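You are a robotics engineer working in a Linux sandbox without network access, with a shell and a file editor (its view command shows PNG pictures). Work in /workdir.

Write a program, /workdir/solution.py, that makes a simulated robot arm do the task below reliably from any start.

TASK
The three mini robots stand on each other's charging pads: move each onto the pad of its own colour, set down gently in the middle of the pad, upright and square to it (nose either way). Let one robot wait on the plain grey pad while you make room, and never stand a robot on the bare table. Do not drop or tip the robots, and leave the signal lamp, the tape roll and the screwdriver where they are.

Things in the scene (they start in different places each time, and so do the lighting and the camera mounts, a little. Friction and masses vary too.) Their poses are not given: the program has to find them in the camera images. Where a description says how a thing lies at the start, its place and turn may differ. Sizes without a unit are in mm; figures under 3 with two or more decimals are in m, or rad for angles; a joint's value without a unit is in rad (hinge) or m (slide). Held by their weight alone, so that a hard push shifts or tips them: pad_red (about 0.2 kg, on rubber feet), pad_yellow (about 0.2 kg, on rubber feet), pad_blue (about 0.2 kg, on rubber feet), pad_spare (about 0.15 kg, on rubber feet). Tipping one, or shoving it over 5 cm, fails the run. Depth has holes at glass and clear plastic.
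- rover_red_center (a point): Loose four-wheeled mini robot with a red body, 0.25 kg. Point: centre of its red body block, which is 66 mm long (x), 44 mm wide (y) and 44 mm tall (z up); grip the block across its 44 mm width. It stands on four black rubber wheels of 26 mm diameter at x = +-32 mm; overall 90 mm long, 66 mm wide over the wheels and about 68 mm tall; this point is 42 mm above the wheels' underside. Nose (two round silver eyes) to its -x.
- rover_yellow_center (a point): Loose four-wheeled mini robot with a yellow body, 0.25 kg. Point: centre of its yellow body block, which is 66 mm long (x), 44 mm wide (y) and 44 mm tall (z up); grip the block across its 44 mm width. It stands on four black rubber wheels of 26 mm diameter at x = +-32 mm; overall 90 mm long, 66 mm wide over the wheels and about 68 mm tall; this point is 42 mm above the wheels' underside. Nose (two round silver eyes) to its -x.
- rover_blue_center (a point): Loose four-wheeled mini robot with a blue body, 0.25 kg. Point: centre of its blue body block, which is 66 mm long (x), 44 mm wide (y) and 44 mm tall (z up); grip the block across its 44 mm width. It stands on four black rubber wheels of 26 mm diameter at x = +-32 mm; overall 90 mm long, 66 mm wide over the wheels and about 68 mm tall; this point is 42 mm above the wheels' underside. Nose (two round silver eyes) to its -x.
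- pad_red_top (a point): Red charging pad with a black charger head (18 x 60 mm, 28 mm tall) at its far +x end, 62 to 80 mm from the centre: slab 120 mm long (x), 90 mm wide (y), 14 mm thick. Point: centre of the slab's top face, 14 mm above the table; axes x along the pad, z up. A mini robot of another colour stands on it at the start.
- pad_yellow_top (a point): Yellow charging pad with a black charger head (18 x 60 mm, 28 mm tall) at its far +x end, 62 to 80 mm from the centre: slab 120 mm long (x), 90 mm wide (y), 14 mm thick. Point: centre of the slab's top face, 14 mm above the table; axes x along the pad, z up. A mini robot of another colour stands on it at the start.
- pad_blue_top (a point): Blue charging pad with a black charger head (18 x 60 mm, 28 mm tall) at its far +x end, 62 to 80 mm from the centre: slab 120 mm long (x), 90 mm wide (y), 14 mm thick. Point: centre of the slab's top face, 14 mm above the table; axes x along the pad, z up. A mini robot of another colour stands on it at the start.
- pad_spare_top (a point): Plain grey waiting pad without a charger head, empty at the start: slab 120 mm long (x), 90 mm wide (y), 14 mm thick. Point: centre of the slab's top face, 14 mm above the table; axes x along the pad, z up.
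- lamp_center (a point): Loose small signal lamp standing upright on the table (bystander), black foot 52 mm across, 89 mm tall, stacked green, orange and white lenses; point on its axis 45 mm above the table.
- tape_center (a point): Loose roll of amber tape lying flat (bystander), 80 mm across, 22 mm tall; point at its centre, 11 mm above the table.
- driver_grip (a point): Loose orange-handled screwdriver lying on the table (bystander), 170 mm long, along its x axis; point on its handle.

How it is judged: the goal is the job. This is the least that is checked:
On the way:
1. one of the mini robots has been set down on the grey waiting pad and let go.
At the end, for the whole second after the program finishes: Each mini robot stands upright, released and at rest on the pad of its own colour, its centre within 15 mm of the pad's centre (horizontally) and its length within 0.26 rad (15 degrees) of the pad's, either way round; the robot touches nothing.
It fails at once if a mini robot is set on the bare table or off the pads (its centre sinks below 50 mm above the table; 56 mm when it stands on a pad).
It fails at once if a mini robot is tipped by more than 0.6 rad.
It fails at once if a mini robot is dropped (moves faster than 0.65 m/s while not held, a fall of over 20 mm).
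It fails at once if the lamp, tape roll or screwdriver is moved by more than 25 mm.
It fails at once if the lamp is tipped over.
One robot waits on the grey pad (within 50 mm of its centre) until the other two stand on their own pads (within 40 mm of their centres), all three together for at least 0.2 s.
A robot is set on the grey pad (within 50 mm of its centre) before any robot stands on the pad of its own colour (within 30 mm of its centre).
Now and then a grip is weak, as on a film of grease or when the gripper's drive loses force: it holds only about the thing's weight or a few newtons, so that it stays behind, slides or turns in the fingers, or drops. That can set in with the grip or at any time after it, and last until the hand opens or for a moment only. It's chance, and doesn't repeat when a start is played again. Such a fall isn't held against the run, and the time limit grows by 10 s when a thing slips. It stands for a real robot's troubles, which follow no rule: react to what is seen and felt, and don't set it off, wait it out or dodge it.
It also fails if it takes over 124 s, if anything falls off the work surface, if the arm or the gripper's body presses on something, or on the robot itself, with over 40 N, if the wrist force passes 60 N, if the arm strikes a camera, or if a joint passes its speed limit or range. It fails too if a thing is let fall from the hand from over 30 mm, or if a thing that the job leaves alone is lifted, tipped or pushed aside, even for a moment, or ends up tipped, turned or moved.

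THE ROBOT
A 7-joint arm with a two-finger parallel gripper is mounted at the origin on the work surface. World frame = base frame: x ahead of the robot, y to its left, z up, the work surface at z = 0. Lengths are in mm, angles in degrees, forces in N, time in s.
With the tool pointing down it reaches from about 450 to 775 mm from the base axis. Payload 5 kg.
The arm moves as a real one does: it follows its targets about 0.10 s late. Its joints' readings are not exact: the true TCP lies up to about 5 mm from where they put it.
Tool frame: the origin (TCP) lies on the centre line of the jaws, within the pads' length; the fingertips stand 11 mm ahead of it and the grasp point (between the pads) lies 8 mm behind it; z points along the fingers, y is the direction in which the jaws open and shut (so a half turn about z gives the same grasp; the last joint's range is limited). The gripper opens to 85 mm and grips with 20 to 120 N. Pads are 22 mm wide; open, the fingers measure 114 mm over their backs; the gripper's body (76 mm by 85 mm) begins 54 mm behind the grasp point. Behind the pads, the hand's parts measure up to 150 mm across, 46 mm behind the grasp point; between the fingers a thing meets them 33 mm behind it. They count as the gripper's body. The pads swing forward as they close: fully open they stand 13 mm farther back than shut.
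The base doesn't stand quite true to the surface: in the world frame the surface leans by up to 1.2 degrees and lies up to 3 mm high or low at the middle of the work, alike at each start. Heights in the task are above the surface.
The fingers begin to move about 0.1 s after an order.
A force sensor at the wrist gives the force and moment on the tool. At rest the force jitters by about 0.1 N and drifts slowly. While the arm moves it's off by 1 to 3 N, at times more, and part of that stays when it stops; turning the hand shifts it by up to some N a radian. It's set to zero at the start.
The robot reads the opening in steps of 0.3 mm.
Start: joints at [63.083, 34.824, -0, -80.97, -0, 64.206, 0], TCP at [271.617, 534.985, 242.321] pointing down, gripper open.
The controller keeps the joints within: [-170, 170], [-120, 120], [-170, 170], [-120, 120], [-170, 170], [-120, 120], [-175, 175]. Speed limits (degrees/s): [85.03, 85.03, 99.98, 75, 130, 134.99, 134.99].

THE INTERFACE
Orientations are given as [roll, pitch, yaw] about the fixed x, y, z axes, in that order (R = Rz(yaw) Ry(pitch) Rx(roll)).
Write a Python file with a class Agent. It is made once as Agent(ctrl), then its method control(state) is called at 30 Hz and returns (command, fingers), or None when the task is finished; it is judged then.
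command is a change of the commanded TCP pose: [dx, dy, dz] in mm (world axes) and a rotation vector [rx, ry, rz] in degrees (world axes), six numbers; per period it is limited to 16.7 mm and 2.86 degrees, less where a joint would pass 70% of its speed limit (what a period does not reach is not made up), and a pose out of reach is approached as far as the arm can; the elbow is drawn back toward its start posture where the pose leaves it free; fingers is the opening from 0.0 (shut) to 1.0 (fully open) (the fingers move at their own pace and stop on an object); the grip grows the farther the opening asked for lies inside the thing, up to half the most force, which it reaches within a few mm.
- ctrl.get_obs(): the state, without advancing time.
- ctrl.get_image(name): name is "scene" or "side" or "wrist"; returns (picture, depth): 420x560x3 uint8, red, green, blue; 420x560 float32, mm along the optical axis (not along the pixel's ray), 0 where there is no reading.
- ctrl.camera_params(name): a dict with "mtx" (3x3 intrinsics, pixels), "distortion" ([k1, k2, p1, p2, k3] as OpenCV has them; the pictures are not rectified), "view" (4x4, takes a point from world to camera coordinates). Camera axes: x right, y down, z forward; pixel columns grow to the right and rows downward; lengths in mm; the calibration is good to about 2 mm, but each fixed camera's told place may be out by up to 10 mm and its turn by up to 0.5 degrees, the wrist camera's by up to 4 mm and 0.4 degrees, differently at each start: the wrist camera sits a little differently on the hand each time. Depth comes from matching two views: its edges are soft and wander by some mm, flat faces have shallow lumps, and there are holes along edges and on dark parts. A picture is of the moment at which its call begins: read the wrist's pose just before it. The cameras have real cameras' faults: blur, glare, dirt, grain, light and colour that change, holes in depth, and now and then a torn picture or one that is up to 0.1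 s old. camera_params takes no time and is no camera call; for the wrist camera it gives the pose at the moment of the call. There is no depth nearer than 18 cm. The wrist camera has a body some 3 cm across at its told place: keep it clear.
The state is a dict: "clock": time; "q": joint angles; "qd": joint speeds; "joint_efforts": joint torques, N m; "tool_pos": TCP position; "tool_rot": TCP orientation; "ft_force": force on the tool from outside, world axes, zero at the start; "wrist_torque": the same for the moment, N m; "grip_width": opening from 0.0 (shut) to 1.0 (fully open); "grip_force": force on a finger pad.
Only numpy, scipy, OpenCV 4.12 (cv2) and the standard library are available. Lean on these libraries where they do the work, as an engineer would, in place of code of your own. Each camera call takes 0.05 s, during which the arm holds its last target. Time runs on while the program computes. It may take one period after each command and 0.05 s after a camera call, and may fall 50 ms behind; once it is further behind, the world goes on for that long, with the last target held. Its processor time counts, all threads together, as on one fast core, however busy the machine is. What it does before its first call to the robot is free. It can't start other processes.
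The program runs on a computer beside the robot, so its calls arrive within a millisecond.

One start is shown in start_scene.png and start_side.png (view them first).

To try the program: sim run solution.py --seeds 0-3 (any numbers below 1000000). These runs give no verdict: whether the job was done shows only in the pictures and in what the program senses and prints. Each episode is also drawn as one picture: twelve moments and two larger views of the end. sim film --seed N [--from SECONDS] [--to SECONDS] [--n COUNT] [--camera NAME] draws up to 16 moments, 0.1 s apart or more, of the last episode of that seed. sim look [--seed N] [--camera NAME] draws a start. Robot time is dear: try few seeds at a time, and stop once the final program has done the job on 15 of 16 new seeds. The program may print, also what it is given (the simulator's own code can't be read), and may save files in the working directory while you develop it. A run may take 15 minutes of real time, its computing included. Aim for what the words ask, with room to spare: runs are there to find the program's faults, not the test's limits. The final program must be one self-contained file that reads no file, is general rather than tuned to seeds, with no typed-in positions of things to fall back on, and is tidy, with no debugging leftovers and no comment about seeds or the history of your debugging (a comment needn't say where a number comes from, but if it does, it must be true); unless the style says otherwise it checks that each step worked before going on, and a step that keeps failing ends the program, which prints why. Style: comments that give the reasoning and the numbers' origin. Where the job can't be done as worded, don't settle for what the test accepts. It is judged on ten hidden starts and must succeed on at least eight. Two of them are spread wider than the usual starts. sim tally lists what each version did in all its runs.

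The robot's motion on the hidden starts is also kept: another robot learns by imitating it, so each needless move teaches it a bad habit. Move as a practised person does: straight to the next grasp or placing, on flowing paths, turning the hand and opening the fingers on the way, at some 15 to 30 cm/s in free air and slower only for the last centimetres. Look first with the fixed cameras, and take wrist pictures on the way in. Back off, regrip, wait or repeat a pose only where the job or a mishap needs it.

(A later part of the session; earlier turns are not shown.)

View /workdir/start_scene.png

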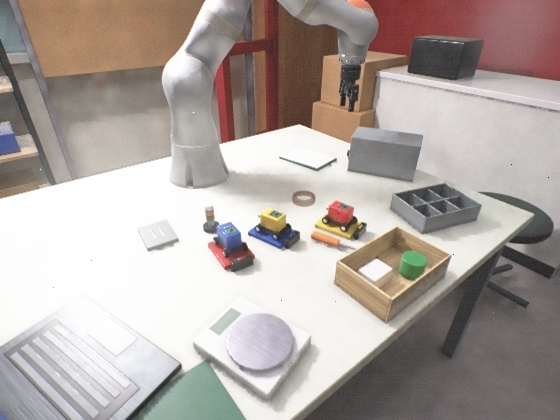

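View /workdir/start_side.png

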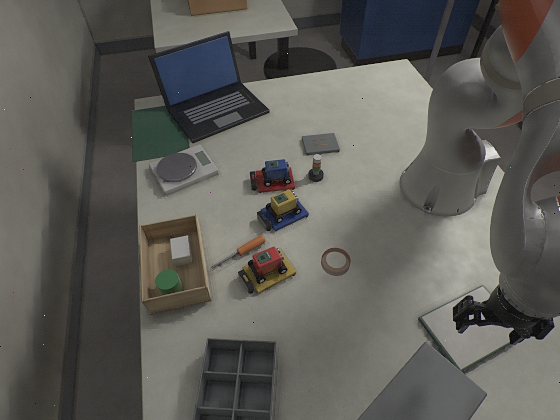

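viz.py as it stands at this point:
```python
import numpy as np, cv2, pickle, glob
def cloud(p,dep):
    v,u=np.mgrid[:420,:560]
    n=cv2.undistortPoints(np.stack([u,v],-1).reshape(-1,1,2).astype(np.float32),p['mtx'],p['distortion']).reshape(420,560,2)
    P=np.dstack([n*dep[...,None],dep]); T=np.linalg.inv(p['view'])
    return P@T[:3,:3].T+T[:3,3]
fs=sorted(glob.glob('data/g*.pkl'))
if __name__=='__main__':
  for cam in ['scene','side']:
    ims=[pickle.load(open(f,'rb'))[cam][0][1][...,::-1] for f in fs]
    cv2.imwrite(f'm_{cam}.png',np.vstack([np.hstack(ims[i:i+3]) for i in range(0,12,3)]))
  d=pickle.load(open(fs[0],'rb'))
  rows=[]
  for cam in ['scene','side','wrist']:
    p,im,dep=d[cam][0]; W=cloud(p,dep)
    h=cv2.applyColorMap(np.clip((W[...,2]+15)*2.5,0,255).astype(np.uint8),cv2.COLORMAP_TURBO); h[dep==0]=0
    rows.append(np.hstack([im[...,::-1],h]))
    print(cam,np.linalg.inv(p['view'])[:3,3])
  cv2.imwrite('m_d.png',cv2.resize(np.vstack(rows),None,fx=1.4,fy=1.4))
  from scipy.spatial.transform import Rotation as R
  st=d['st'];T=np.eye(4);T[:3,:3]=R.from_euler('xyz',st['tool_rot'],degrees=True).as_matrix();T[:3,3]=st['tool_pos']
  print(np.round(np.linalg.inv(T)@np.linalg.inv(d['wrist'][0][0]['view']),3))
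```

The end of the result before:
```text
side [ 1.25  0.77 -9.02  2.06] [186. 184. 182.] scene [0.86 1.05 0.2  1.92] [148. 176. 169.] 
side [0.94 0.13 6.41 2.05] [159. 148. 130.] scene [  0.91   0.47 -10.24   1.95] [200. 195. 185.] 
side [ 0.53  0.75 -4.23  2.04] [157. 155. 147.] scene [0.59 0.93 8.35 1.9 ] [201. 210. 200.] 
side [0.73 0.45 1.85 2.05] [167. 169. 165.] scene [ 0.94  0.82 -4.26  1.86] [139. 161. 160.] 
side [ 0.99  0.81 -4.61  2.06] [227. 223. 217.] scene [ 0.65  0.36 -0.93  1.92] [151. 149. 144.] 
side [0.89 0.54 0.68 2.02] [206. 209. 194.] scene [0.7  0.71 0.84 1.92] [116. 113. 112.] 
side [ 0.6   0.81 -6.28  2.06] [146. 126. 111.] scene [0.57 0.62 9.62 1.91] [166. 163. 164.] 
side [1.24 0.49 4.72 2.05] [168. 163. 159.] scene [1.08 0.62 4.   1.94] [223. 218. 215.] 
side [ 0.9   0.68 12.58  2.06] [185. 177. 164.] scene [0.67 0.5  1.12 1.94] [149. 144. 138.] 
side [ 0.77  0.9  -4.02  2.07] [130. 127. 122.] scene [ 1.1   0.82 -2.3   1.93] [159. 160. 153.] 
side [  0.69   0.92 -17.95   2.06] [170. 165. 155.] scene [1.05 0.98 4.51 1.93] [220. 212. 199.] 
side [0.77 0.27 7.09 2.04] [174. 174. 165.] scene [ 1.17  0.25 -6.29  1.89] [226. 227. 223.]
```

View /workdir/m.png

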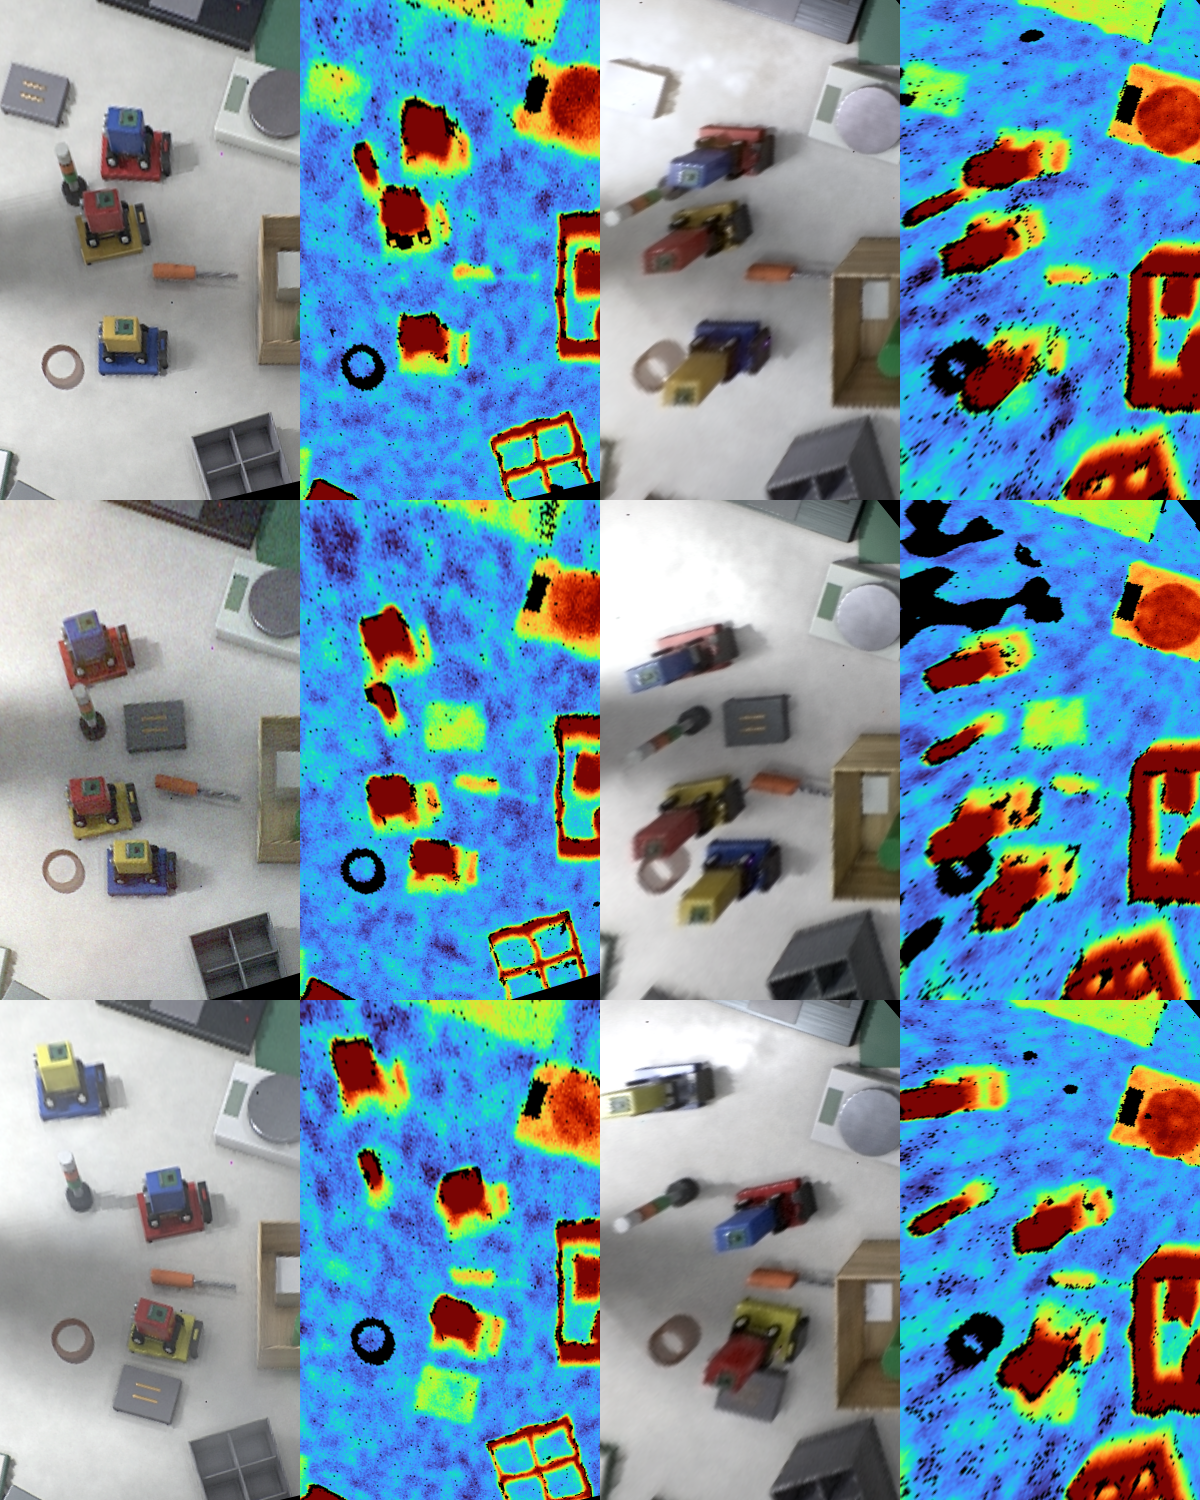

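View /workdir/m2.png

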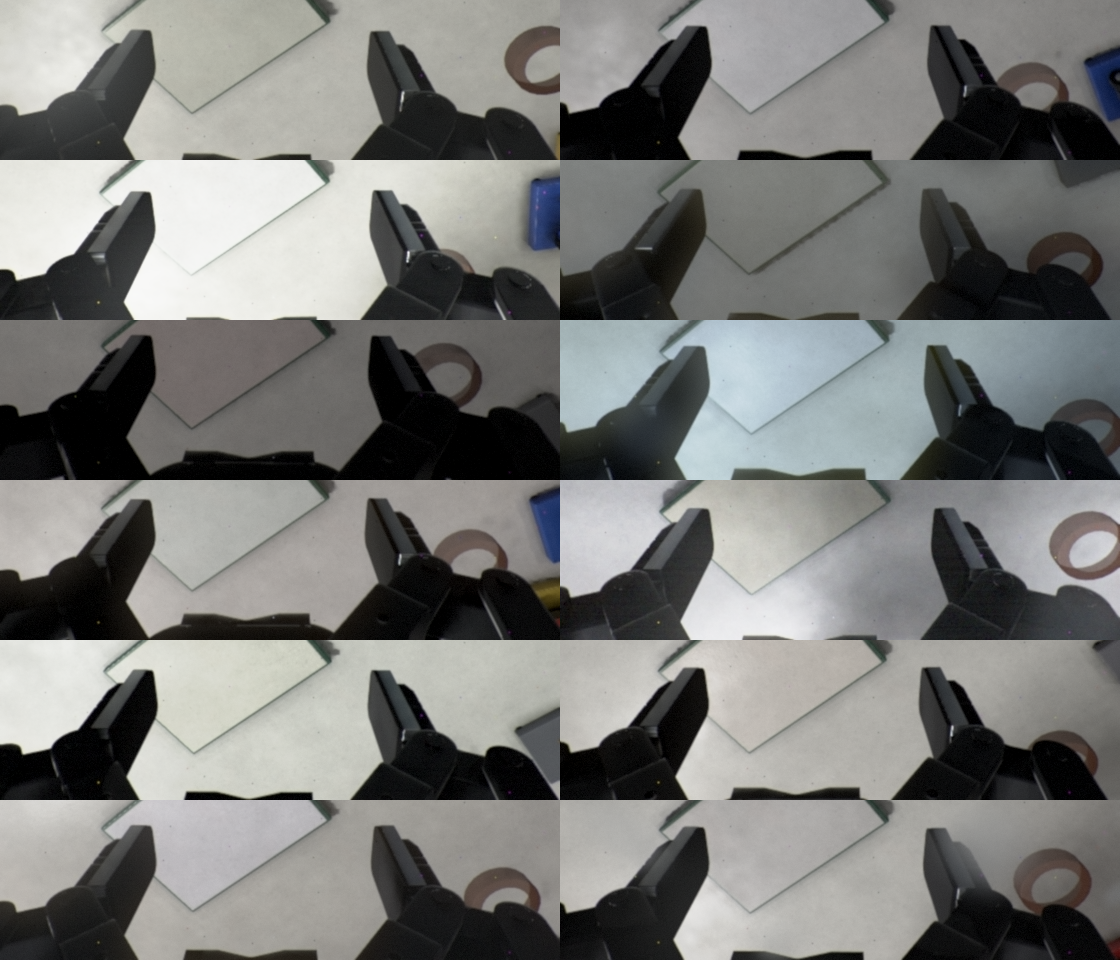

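```bash
cd /workdir; cat > viz3.py <<'E'
from viz import *
import matplotlib
E
python3 -c "import matplotlib" ; cat > viz3.py <<'E'
from viz import *
can=np.zeros((2,400,1440,3),np.uint8)
for f in fs:
  d=pickle.load(open(f,'rb'))
  for i,cam in enumerate(['side','scene']):
    p,im,dep=d[cam][0]; W=cloud(p,dep)
    r=np.hypot(W[...,0],W[...,1])
    m=(dep>0)&(r>250)&(r<900)&(W[...,0]>150)&(abs(W[...,2])<100)
    w=np.median(im[m],0)
    hsv=cv2.cvtColor((cv2.blur(im,(3,3))/w).astype('f'),cv2.COLOR_RGB2HSV)[m]
    k=hsv[:,2]>.15
    x=((hsv[k,0]+60)%360*4).astype(int).clip(0,1439);y=(399-hsv[k,1]*399).astype(int)
    can[i,y,x]=np.clip(im[m][k]/w*230,0,255)[:,::-1]
for a in range(0,360,20): cv2.putText(can[0],str(a-60),(a*4,12),0,.4,(255,255,255))
cv2.imwrite('m.png',np.vstack(can))
E
python3 viz3.py
mkdir -p surv; cat > surv.py <<'E'
import numpy as np, pickle, time
from scipy.spatial.transform import Rotation as R
class Agent:
    def __init__(s, ctrl):
        s.c=ctrl; s.g=None
    def control(s, st):
        s.st=st
        if s.g is None: s.g=s.run()
        return next(s.g,None)
    def run(s):
        out=[]
        p=s.st['tool_pos'].copy(); yaw=s.st['tool_rot'][2]
        for az,z in [(20,200),(5,170),(-10,150),(-25,170),(-40,200)]:
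            q=np.array([570*np.cos(np.radians(az)),570*np.sin(np.radians(az)),z])
            n=45 if az==20 else 25
            u=np.linspace(0,1,n+1);u=np.diff(u*u*(3-2*u))
            for k in u: yield np.r_[(q-p)*k,0,0,(az-yaw)*k],.85
            p=q;yaw=az
            for k in range(8): yield np.zeros(6),.85
            out.append((s.st,s.c.camera_params('wrist'))+tuple(s.c.get_image('wrist')))
            print(q,s.st['tool_pos'],s.st['ft_force'],s.st['q'].round(),s.st['grip_width'])
        pickle.dump(out,open('/workdir/surv/%d.pkl'%time.time_ns(),'wb'))
E
sim run surv.py --seeds 0-1; cat > viz4.py <<'E'
from viz import *
rows=[]
for f in sorted(glob.glob('surv/*')):
  for st,p,im,dep in pickle.load(open(f,'rb'))[1:4]:
    W=cloud(p,dep)
    h=cv2.applyColorMap(np.clip((W[...,2]+15)*2.5,0,255).astype(np.uint8),cv2.COLORMAP_TURBO); h[dep==0]=0
    rows.append(np.vstack([im[...,::-1],h]))
cv2.imwrite('m2.png',np.vstack([np.hstack(rows[:3]),np.hstack(rows[3:6])]))
E
python3 viz4.py
```

View /workdir/m.png

View /workdir/m2.png

```text
seed 0: ran (7.72 s)
  peaks (forces smoothed over 0.04 s; joint_speed as a share of its limit): {'wrist_N': 2.1, 'joint_speed': 0.42}
  printed:
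    [535.62479385 194.9514817  200.        ] [535.60432942 194.9087183  199.97298357] [ 5.21923476 -3.16257717 -0.14136532] [ 27.  34. -10. -89.   7.  57.  -5.] 0.8498360655737704
    [567.83097791  49.67877337 170.        ] [567.81677694  49.65348064 169.99016901] [ 6.28366667 -4.9651671  -0.11116238] [ 12.  37. -10. -90.   8.  54.  -6.] 0.8498360655737704
    [561.34041922 -98.97946127 150.        ] [561.31985018 -99.01275593 149.97912642] [ 6.79897856 -7.05672961  0.23166795] [ -3.  39. -10. -91.   8.  51.  -6.] 0.8498360655737704
    [ 516.59543861 -240.89240919  170.        ] [ 516.60459393 -240.91749718  169.9939569 ] [ 6.86087407 -9.50246416  0.09349547] [-17.  37. -11. -90.   8.  54.  -6.] 0.8498360655737704
    [ 436.64533258 -366.38893752  200.        ] [ 436.64495967 -366.43058175  199.98438556] [  6.23592898 -11.61379672  -0.02161274] [-32.  35. -11. -89.   8.  57.  -6.] 0.8498360655737704
seed 1: ran (7.72 s)
  peaks (forces smoothed over 0.04 s; joint_speed as a share of its limit): {'wrist_N': 2.1, 'joint_speed': 0.42}
  printed:
    [535.62479385 194.9514817  200.        ] [535.6296678  194.93152772 199.99533252] [-3.8988111  -0.88065391  0.03287348] [ 27.  34. -10. -89.   7.  57.  -5.] 0.8498360655737704
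    [567.83097791  49.67877337 170.        ] [567.82713948  49.65115741 169.99910273] [-5.38923332 -0.42163331  0.0561618 ] [ 12.  37. -10. -90.   8.  54.  -6.] 0.8498360655737704
    [561.34041922 -98.97946127 150.        ] [561.34119295 -98.97018628 150.004208  ] [-6.46051011  0.25462995  0.19411775] [ -3.  39. -10. -91.   8.  51.  -6.] 0.8498360655737704
    [ 516.59543861 -240.89240919  170.        ] [ 516.58957971 -240.90681373  170.00814338] [-7.77815099  1.23704395  0.09945474] [-17.  37. -11. -90.   8.  54.  -6.] 0.8498360655737704
    [ 436.64533258 -366.38893752  200.        ] [ 436.6572528  -366.39932868  200.00408613] [-8.71557369  2.27569445 -0.16630393] [-32.  35. -11. -89.   8.  57.  -6.] 0.8498360655737704
seed 0 drawn, picture: /workdir/pics/film_14_0.png
seed 1 drawn, picture: /workdir/pics/film_14_1.png
2 run
Traceback (most recent call last):
  File "<string>", line 1, in <module>
    import matplotlib
ModuleNotFoundError: No module named 'matplotlib'
```

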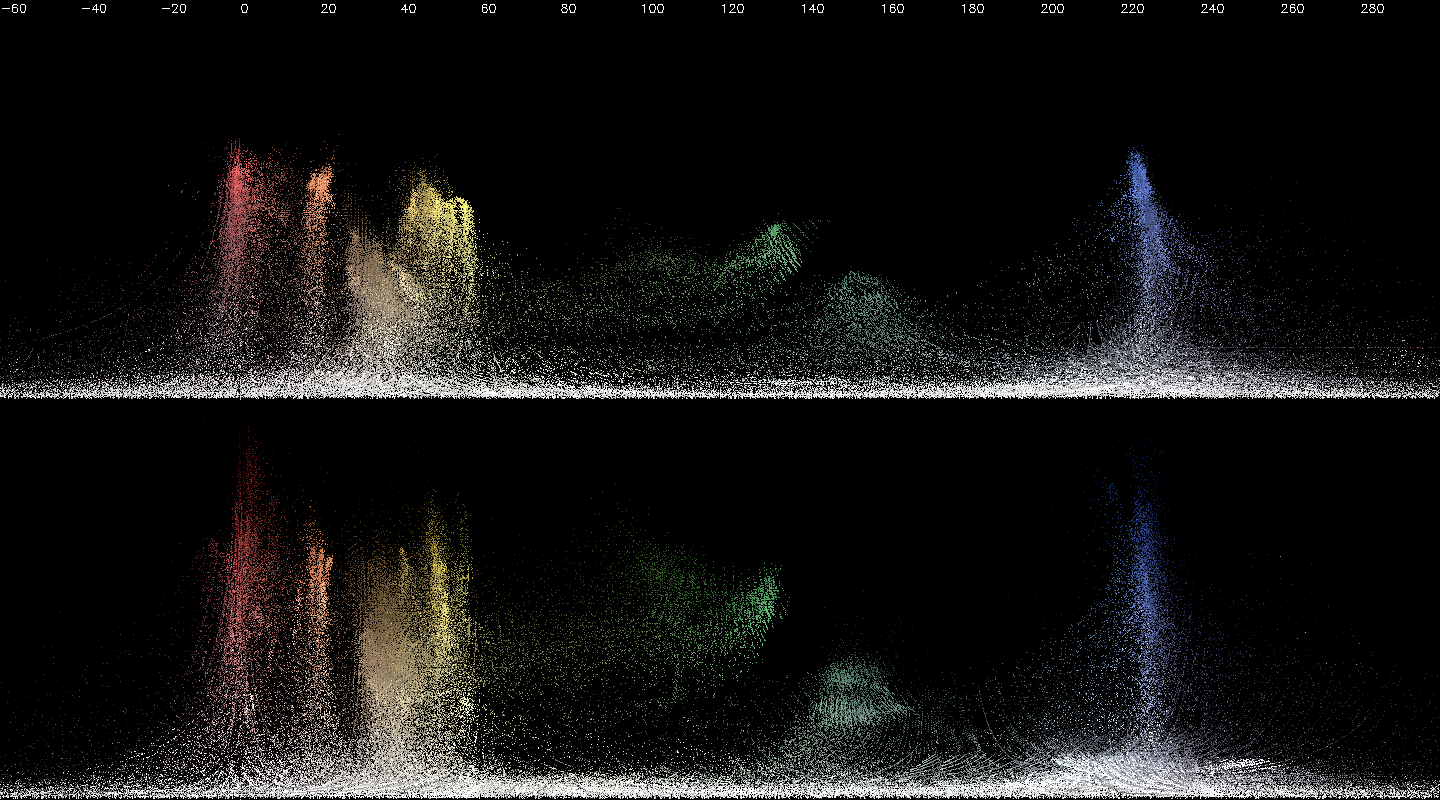

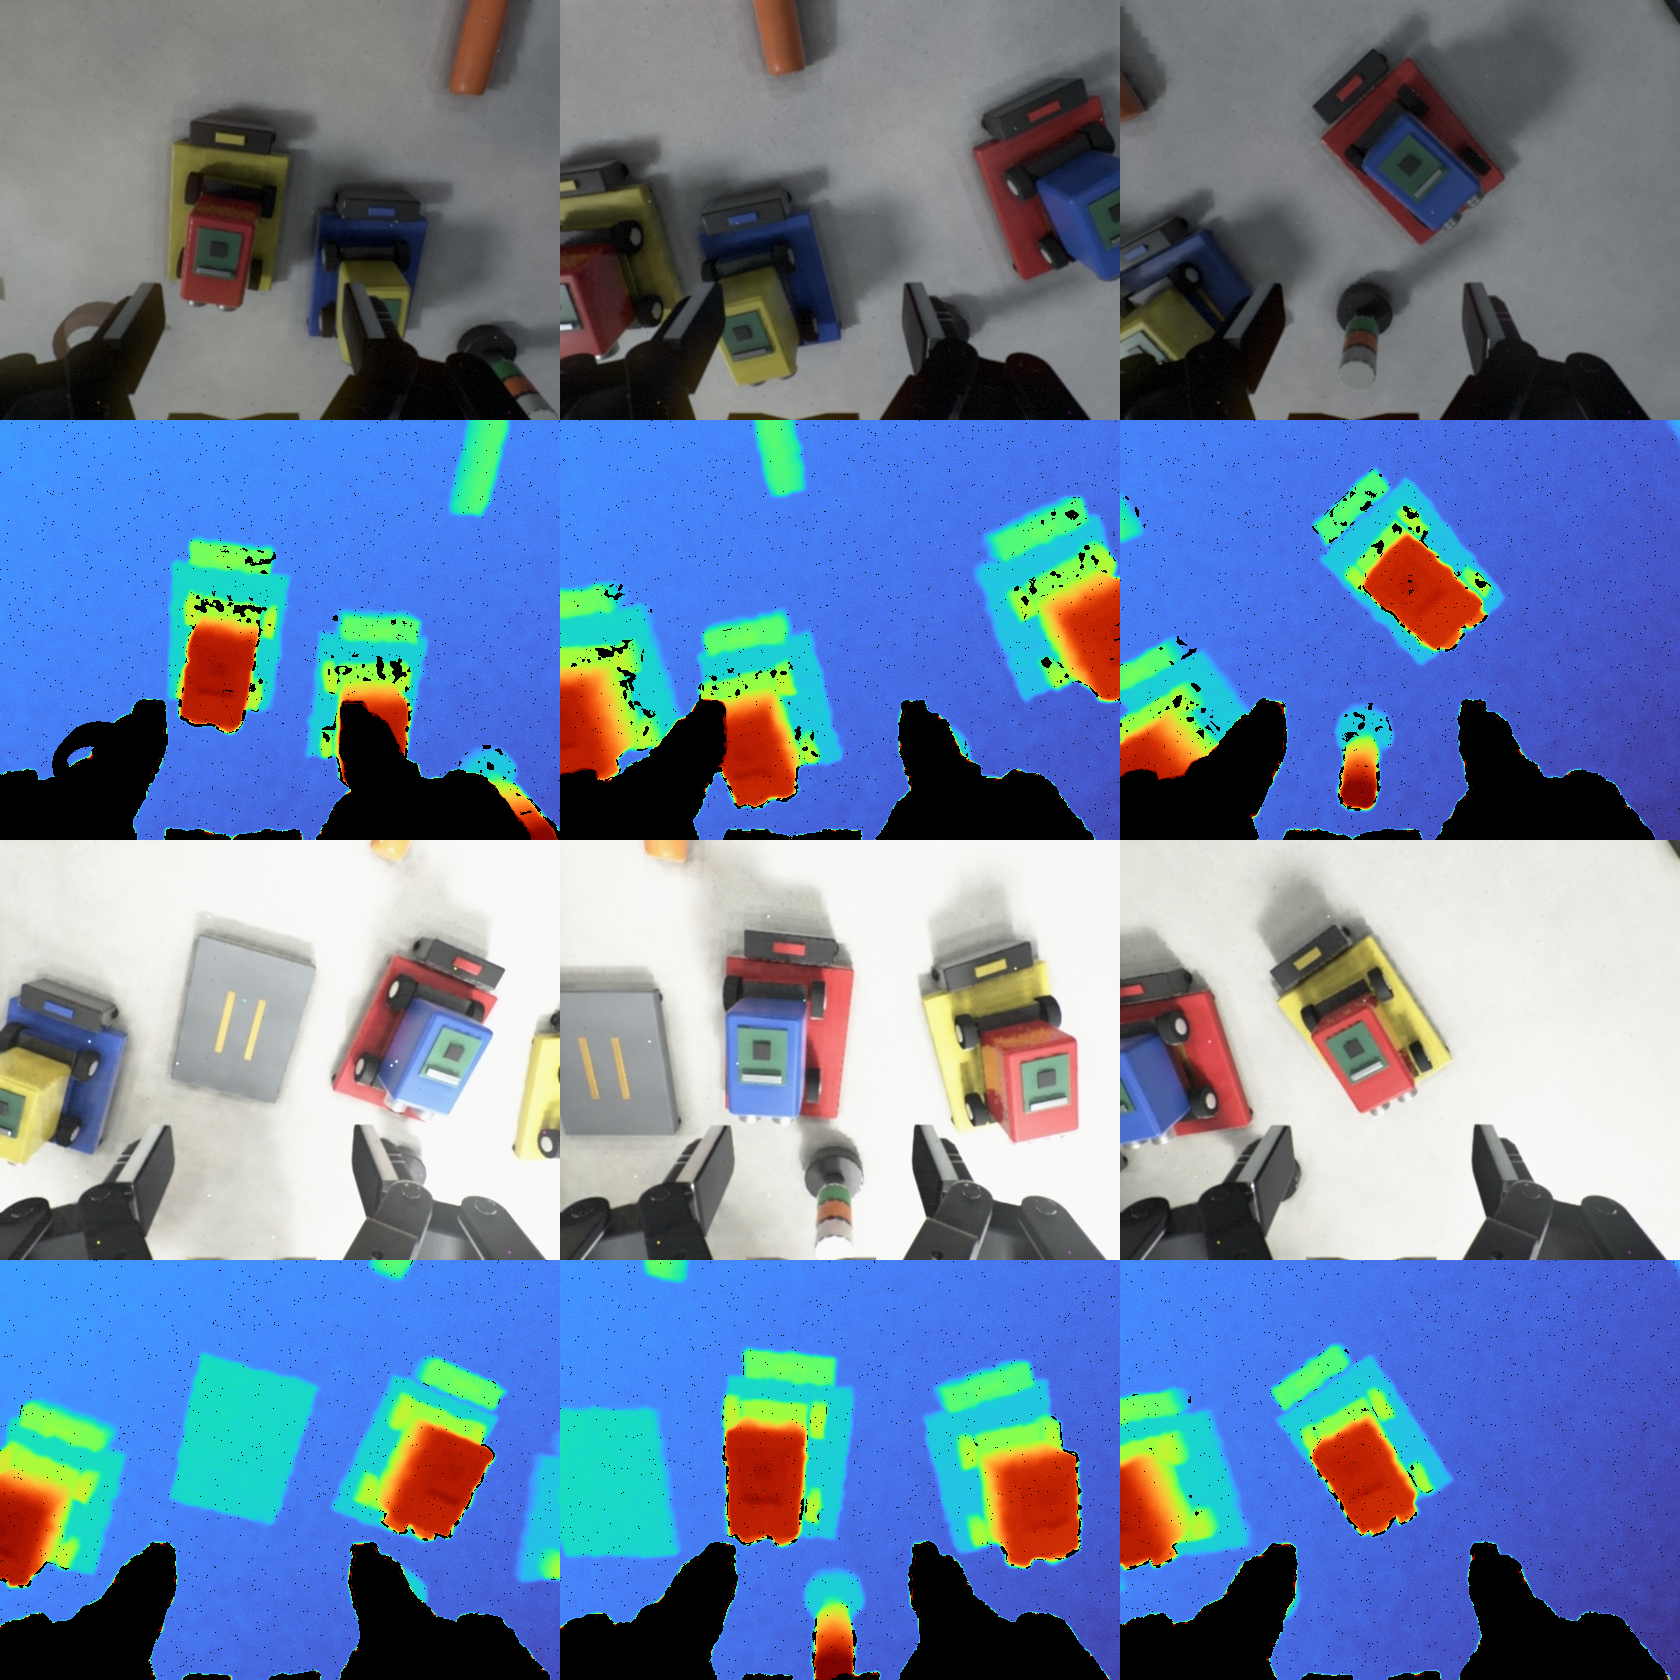

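```bash
cd /workdir; cat > p1.py <<'E'
"""Move three mini robots ("rovers") onto the charging pads of their own colours.

The rovers start on each other's pads, which for three is always one cycle. So
four transfers do it: one rover to the grey pad, the other two into the pad that
has just come free, and the waiting one last.

The fixed cameras give the layout to a centimetre or two. Wrist pictures taken
on the way in refine each grasp and each placing, and one taken on the way out
checks the result. Units are mm, s, N and radians; "height" is above the table.
"""
import itertools
from dataclasses import dataclass, replace

import cv2
import numpy as np
from scipy.spatial.transform import Rotation

cv2.setNumThreads(1)    # all threads' time counts, so more of them gain nothing

# ---- Sizes, from the task description ----
COLOURS = ("red", "yellow", "blue")
SPARE = "grey"
PAD_SIZE = (120.0, 90.0)
PAD_HEIGHT = 14.0
BODY_SIZE = (66.0, 44.0)
BODY_TOP = 64.0         # above the wheels' underside: centre at 42 plus half of 44
ROVER_SIZE = (90.0, 66.0)
ROVER_HEIGHT = 68.0
LAMP_HEIGHT = 89.0
FULL_OPENING = 85.0

# Hue ranges in degrees, measured in white-balanced pictures. They leave out
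# the screwdriver's orange (about 18) and most of the wooden tray (25 to 42).
HUES = {"red": (-20, 11), "yellow": (41, 66), "blue": (200, 250)}
# The stated reach of 450 to 775 mm, widened for camera error and a thing's size.
WORK_RADII = (330.0, 830.0)


class Failure(Exception):
    """A step keeps failing; the message says which and why."""


@dataclass
class Spot:
    """Centre and direction of a rectangular top face, in the world frame."""
    xy: np.ndarray
    yaw: float
    z: float = 0.0
    quality: float = 0.0


def half_turn(angle):
    """Wrap to +-90 degrees: rovers, pads and the hand are alike after a half turn."""
    return (angle + np.pi / 2) % np.pi - np.pi / 2


def turn(yaw):
    return np.array([[np.cos(yaw), -np.sin(yaw)], [np.sin(yaw), np.cos(yaw)]])


def distance(a, b):
    return float(np.linalg.norm(a.xy - b.xy))


def misalignment(a, b):
    return abs(half_turn(a.yaw - b.yaw))


def blend(a, b):
    """The mean of two sightings of one thing."""
    return Spot((a.xy + b.xy) / 2, a.yaw + half_turn(b.yaw - a.yaw) / 2,
                (a.z + b.z) / 2, max(a.quality, b.quality))


def in_work_area(x, y):
    radius = np.hypot(x, y)
    return (radius > WORK_RADII[0]) & (radius < WORK_RADII[1]) & (x > 100)


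# --------------------------------------------------------------------------
# Perception
# --------------------------------------------------------------------------
class Lens:
    """A camera's intrinsics, with the tables that need computing only once."""

    def __init__(self, params, shape=(420, 560)):
        self.mtx = np.asarray(params["mtx"], float)
        self.maps = cv2.initUndistortRectifyMap(
            self.mtx, np.asarray(params["distortion"], float), None, self.mtx,
            shape[::-1], cv2.CV_32FC1)
        rows, cols = np.indices(shape)
        self.rays = (np.dstack([cols, rows, np.ones(shape)])
                     @ np.linalg.inv(self.mtx).T).astype(np.float32)


class View:
    """One picture, rectified, with every pixel's height above the table.

    The table plane is fitted in the picture itself, so that heights are free
    of the table's lean and of the error in the camera's told pose.
    """

    def __init__(self, lens, view, rgb, depth):
        self.mtx, self.view = lens.mtx, np.asarray(view, float)
        self.rgb = cv2.remap(rgb, *lens.maps, cv2.INTER_LINEAR)
        depth = cv2.remap(depth, *lens.maps, cv2.INTER_NEAREST)
        self.valid = depth > 0
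        self.points = cv2.transform(lens.rays * depth[..., None], np.linalg.inv(self.view)[:3])
        self.plane, self.white = self._fit_table()
        a, b, c = self.plane
        self.height = cv2.transform(self.points, np.array([[-a, -b, 1.0, -c]]))
        self.height[~self.valid] = np.nan
        self._hsv = None

    def _fit_table(self):
        """Return the plane z = ax + by + c and the table's colour."""
        points, rgb = self.points[::6, ::6], self.rgb[::6, ::6]
        near = (self.valid[::6, ::6] & (np.abs(points[..., 2]) < 50)
                & (np.hypot(points[..., 0], points[..., 1]) < 900) & (points[..., 0] > 100))
        if near.sum() < 200:
            raise Failure("a camera does not see the table")
        points, rgb = points[near].astype(float), rgb[near]
        design = np.c_[points[:, :2], np.ones(len(points))]
        # Things only ever stand on the table, so start from its low side, and
        # narrow the band down to twice the fixed cameras' depth noise of 2 mm.
        error = points[:, 2] - np.percentile(points[:, 2], 35)
        for band in (12, 7, 5, 4):
            on_table = np.abs(error) < band
            plane = np.linalg.lstsq(design[on_table], points[on_table, 2], rcond=None)[0]
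            error = points[:, 2] - design @ plane
        return plane, np.maximum(np.median(rgb[on_table], axis=0), 1)

    def table_z(self, xy):
        return float(self.plane @ [xy[0], xy[1], 1.0])

    def coloured(self, colour):
        """Mask of the pixels of a colour, with the off-white table as white reference."""
        if self._hsv is None:
            balanced = cv2.transform(cv2.blur(self.rgb, (3, 3)).astype(np.float32),
                                     np.diag(1 / self.white))
            self._hsv = cv2.split(cv2.cvtColor(balanced, cv2.COLOR_RGB2HSV))
        hue, saturation, value = self._hsv
        low, high = HUES[colour]
        inside = (hue >= low % 360) | (hue <= high) if low < 0 else (hue >= low) & (hue <= high)
        return inside & (saturation > 0.25) & (value > 0.1)

    def from_above(self, image, level, centre, yaw, cell, shape):
        """Resample an image on the plane `level` above the table, on a turned grid."""
        grid = np.eye(3)
        grid[:2, :2] = turn(yaw) * cell
        grid[:2, 2] = centre - grid[:2, :2] @ ((np.array(shape) - 1) / 2)
        world = np.array([[1, 0, 0], [0, 1, 0], self.plane + [0, 0, level], [0, 0, 1]])
        homography = self.mtx @ self.view[:3] @ world @ grid
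        return cv2.warpPerspective(image, homography, shape,
                                   flags=cv2.INTER_LINEAR | cv2.WARP_INVERSE_MAP), grid

    def fit_face(self, votes, level, size, guess, reach, yaw_span, cell, surround=0.0):
        """Place a rectangle of known size so that it covers the most votes.

        A pixel votes +1 if it shows the face, -1 if its ray passes the face's
        level freely and 0 if it can't tell, so a partly hidden face still fits
        without bias. `surround` also asks for a free band of that width around
        it. The quality is the mean vote: 1 for a face wholly and cleanly seen.
        """
        box = tuple(int(round(s / cell)) | 1 for s in size)
        outer = tuple(b + 2 * int(round(surround / cell)) for b in box)
        best, turns = guess, max(int(np.ceil(yaw_span / 0.12)), 2)
        for span, count in ((yaw_span, turns), (yaw_span / turns, 3)):
            margin = int(np.ceil(reach / cell))
            shape = (outer[0] + 2 * margin, outer[1] + 2 * margin)
            spots = []
            for yaw in best.yaw + np.linspace(-span, span, 2 * count + 1):
                plan, grid = self.from_above(votes, level, best.xy, yaw, cell, shape)
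                score = cv2.blur(plan, box)
                if surround:
                    share = np.prod(box) / np.prod(outer)
                    band = (cv2.blur(plan, outer) - share * score) / (1 - share)
                    score = np.minimum(score, -band)
                # Depth edges wander, which flattens the peak; blurring finds its middle.
                score = cv2.GaussianBlur(score, (0, 0), 1.5)
                left, top = outer[0] // 2, outer[1] // 2
                _, peak, _, (i, j) = cv2.minMaxLoc(score[top:-top, left:-left])
                spots.append(Spot((grid @ [i + left, j + top, 1])[:2], yaw, 0.0, peak))
            best, reach = max(spots, key=lambda s: s.quality), 5 * cell
        return replace(best, z=self.table_z(best.xy) + level)

    def pad_votes(self):
        """A pad's top is told from the table at half its height; higher things hide it."""
        h = self.height
        return ((h > PAD_HEIGHT / 2) & (h < PAD_HEIGHT + 6)).astype(np.float32) - (h < PAD_HEIGHT / 2)

    def top_votes(self, level, tolerance):
        h = self.height
        return (np.abs(h - level) < tolerance).astype(np.float32) - (h < level - tolerance)

    def find_body(self, colour, near=None, reach=None):
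        """Rough place and top height of the rover of a colour, however it lies.

        From above its body is a solid patch of colour higher than any pad; the
        tray's walls, of a hue close to yellow, are thin and cover far less.
        """
        mask = self.coloured(colour) & (self.height > 30) & (self.height < 130)
        xy, heights = self.points[mask][:, :2], self.height[mask]
        keep = np.ones(len(xy), bool) if near is None else np.linalg.norm(xy - near, axis=1) < reach
        keep &= np.hypot(*xy.T) < 1000
        xy, heights = xy[keep], heights[keep]
        if len(xy) < 20:
            return None
        cell, origin = 6.0, xy.min(axis=0) - 60
        index = ((xy - origin) / cell).astype(int)
        cover = np.zeros(index.max(axis=0) + 11, np.float32)
        cover[tuple(index.T)] = 1
        cover = cv2.GaussianBlur(cover, (0, 0), 20 / cell)
        peak = origin + cell * (np.array(np.unravel_index(cover.argmax(), cover.shape)) + 0.5)
        own = np.linalg.norm(xy - peak, axis=1) < 45
        if own.sum() < 20:
            return None
        return Spot(peak, 0.0, float(np.percentile(heights[own], 85)), float(cover.max()))


def merge(sightings):
    """Combine the fixed cameras' sightings: their mean if they agree, else the clearer."""
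    sightings = sorted((s for s in sightings if s), key=lambda s: -s.quality)
    if not sightings:
        return None
    best, other = sightings[0], sightings[-1]
    if distance(best, other) > 40 or other.quality < 0.6 * best.quality:
        return best
    mean = blend(best, other)
    return mean if misalignment(best, other) < 0.3 else replace(mean, yaw=best.yaw)


def survey_rover(views, colour):
    """A rover as the fixed cameras see it; z is the height of its top."""
    sightings = []
    for view in views:
        rough = view.find_body(colour)
        if rough and rough.quality > 0.25:
            face = view.fit_face(view.top_votes(rough.z, 12), rough.z, BODY_SIZE, rough, 20, np.pi / 2, 2.0)
            sightings.append(replace(face, z=rough.z, quality=rough.quality))
    return merge(sightings)


def survey_layout(views):
    """Return (rovers, pads, pad under each rover), or None if something is not seen."""
    rovers = {colour: survey_rover(views, colour) for colour in COLOURS}
    if not all(rovers.values()):
        return None

    # Try both other colours under each rover, then take the better of the two cycles.
    fits = {}
    for colour in COLOURS:
        votes = [(v.coloured(colour) & ~(v.height > 30)).astype(np.float32) for v in views]
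        votes = [np.where(m > 0, m, -1.0 * (v.height < PAD_HEIGHT / 2)).astype(np.float32)
                 for m, v in zip(votes, views)]
        for rover in set(COLOURS) - {colour}:
            fits[rover, colour] = merge(
                v.fit_face(m, PAD_HEIGHT, PAD_SIZE, rovers[rover], 30, np.pi / 2, 3.0)
                for m, v in zip(votes, views))
    cycles = [dict(zip(COLOURS, COLOURS[k:] + COLOURS[:k])) for k in (1, 2)]
    under = max(cycles, key=lambda cycle: sum(fits[pair].quality for pair in cycle.items()))
    pads = {colour: fits[rover, colour] for rover, colour in under.items()}

    # The grey pad is the slab of a pad's size with bare table all round it.
    sightings = []
    for view in views:
        x, y = view.points[..., 0], view.points[..., 1]
        votes = view.pad_votes()
        votes[~in_work_area(x, y) & (votes > 0)] = 0
        for pad in pads.values():
            votes[(np.hypot(x - pad.xy[0], y - pad.xy[1]) < 65) & (votes >= 0)] = -1
        middle = Spot(np.mean([pad.xy for pad in pads.values()], axis=0), 0.0)
        sightings.append(view.fit_face(votes, PAD_HEIGHT, PAD_SIZE, middle, 650, np.pi / 2, 5.0, 20))
    pads[SPARE] = merge(sightings)
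    if min(pad.quality for pad in pads.values()) < 0.1:
        return None
    return rovers, pads, under
E
cat > t1.py <<'E'
from p1 import *
import pickle,glob,time
tiles=[]
def draw(im,v,s,size,lev,col):
    c=np.array([[1,1],[1,-1],[-1,-1],[-1,1]])*np.array(size)/2@turn(s.yaw).T+s.xy
    P=np.c_[c,[v.table_z(p)+lev for p in c],np.ones(4)]@v.view[:3].T@v.mtx.T
    cv2.polylines(im,[np.round(P[:,:2]/P[:,2:]*16).astype(np.int32)],True,col,1,cv2.LINE_AA,4)
if __name__=='__main__':
 for f in sorted(glob.glob('data/g*.pkl')):
    d=pickle.load(open(f,'rb'));t=time.time()
    vs=[View(Lens(d[c][0][0]),d[c][0][0]['view'],*d[c][0][1:]) for c in ('side','scene')]
    t1=time.time()
    r,p,u=survey_layout(vs)
    print('%.3f %.3f'%(t1-t,time.time()-t1),u)
    for k,s in list(r.items())+list(p.items()): print('   ',k[:3],s.xy.round(),round(np.degrees(half_turn(s.yaw))),round(s.z),'q%.2f'%s.quality,end='')
    print()
    im=vs[0].rgb[...,::-1].copy()
    for s in r.values(): draw(im,vs[0],s,BODY_SIZE,78,(255,255,255))
    for s in p.values(): draw(im,vs[0],s,PAD_SIZE,14,(0,255,0))
    tiles.append(cv2.resize(im[110:360,150:380],None,fx=1.8,fy=1.8))
 cv2.imwrite('m.png',np.vstack([np.hstack(tiles[i:i+4]) for i in (0,4,8)]))
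E
python3 t1.py
```

View /workdir/m.png

```text
Traceback (most recent call last):
  File "/workdir/t1.py", line 13, in <module>
    r,p,u=survey_layout(vs)
    ^^^^^
TypeError: cannot unpack non-iterable NoneType object
```

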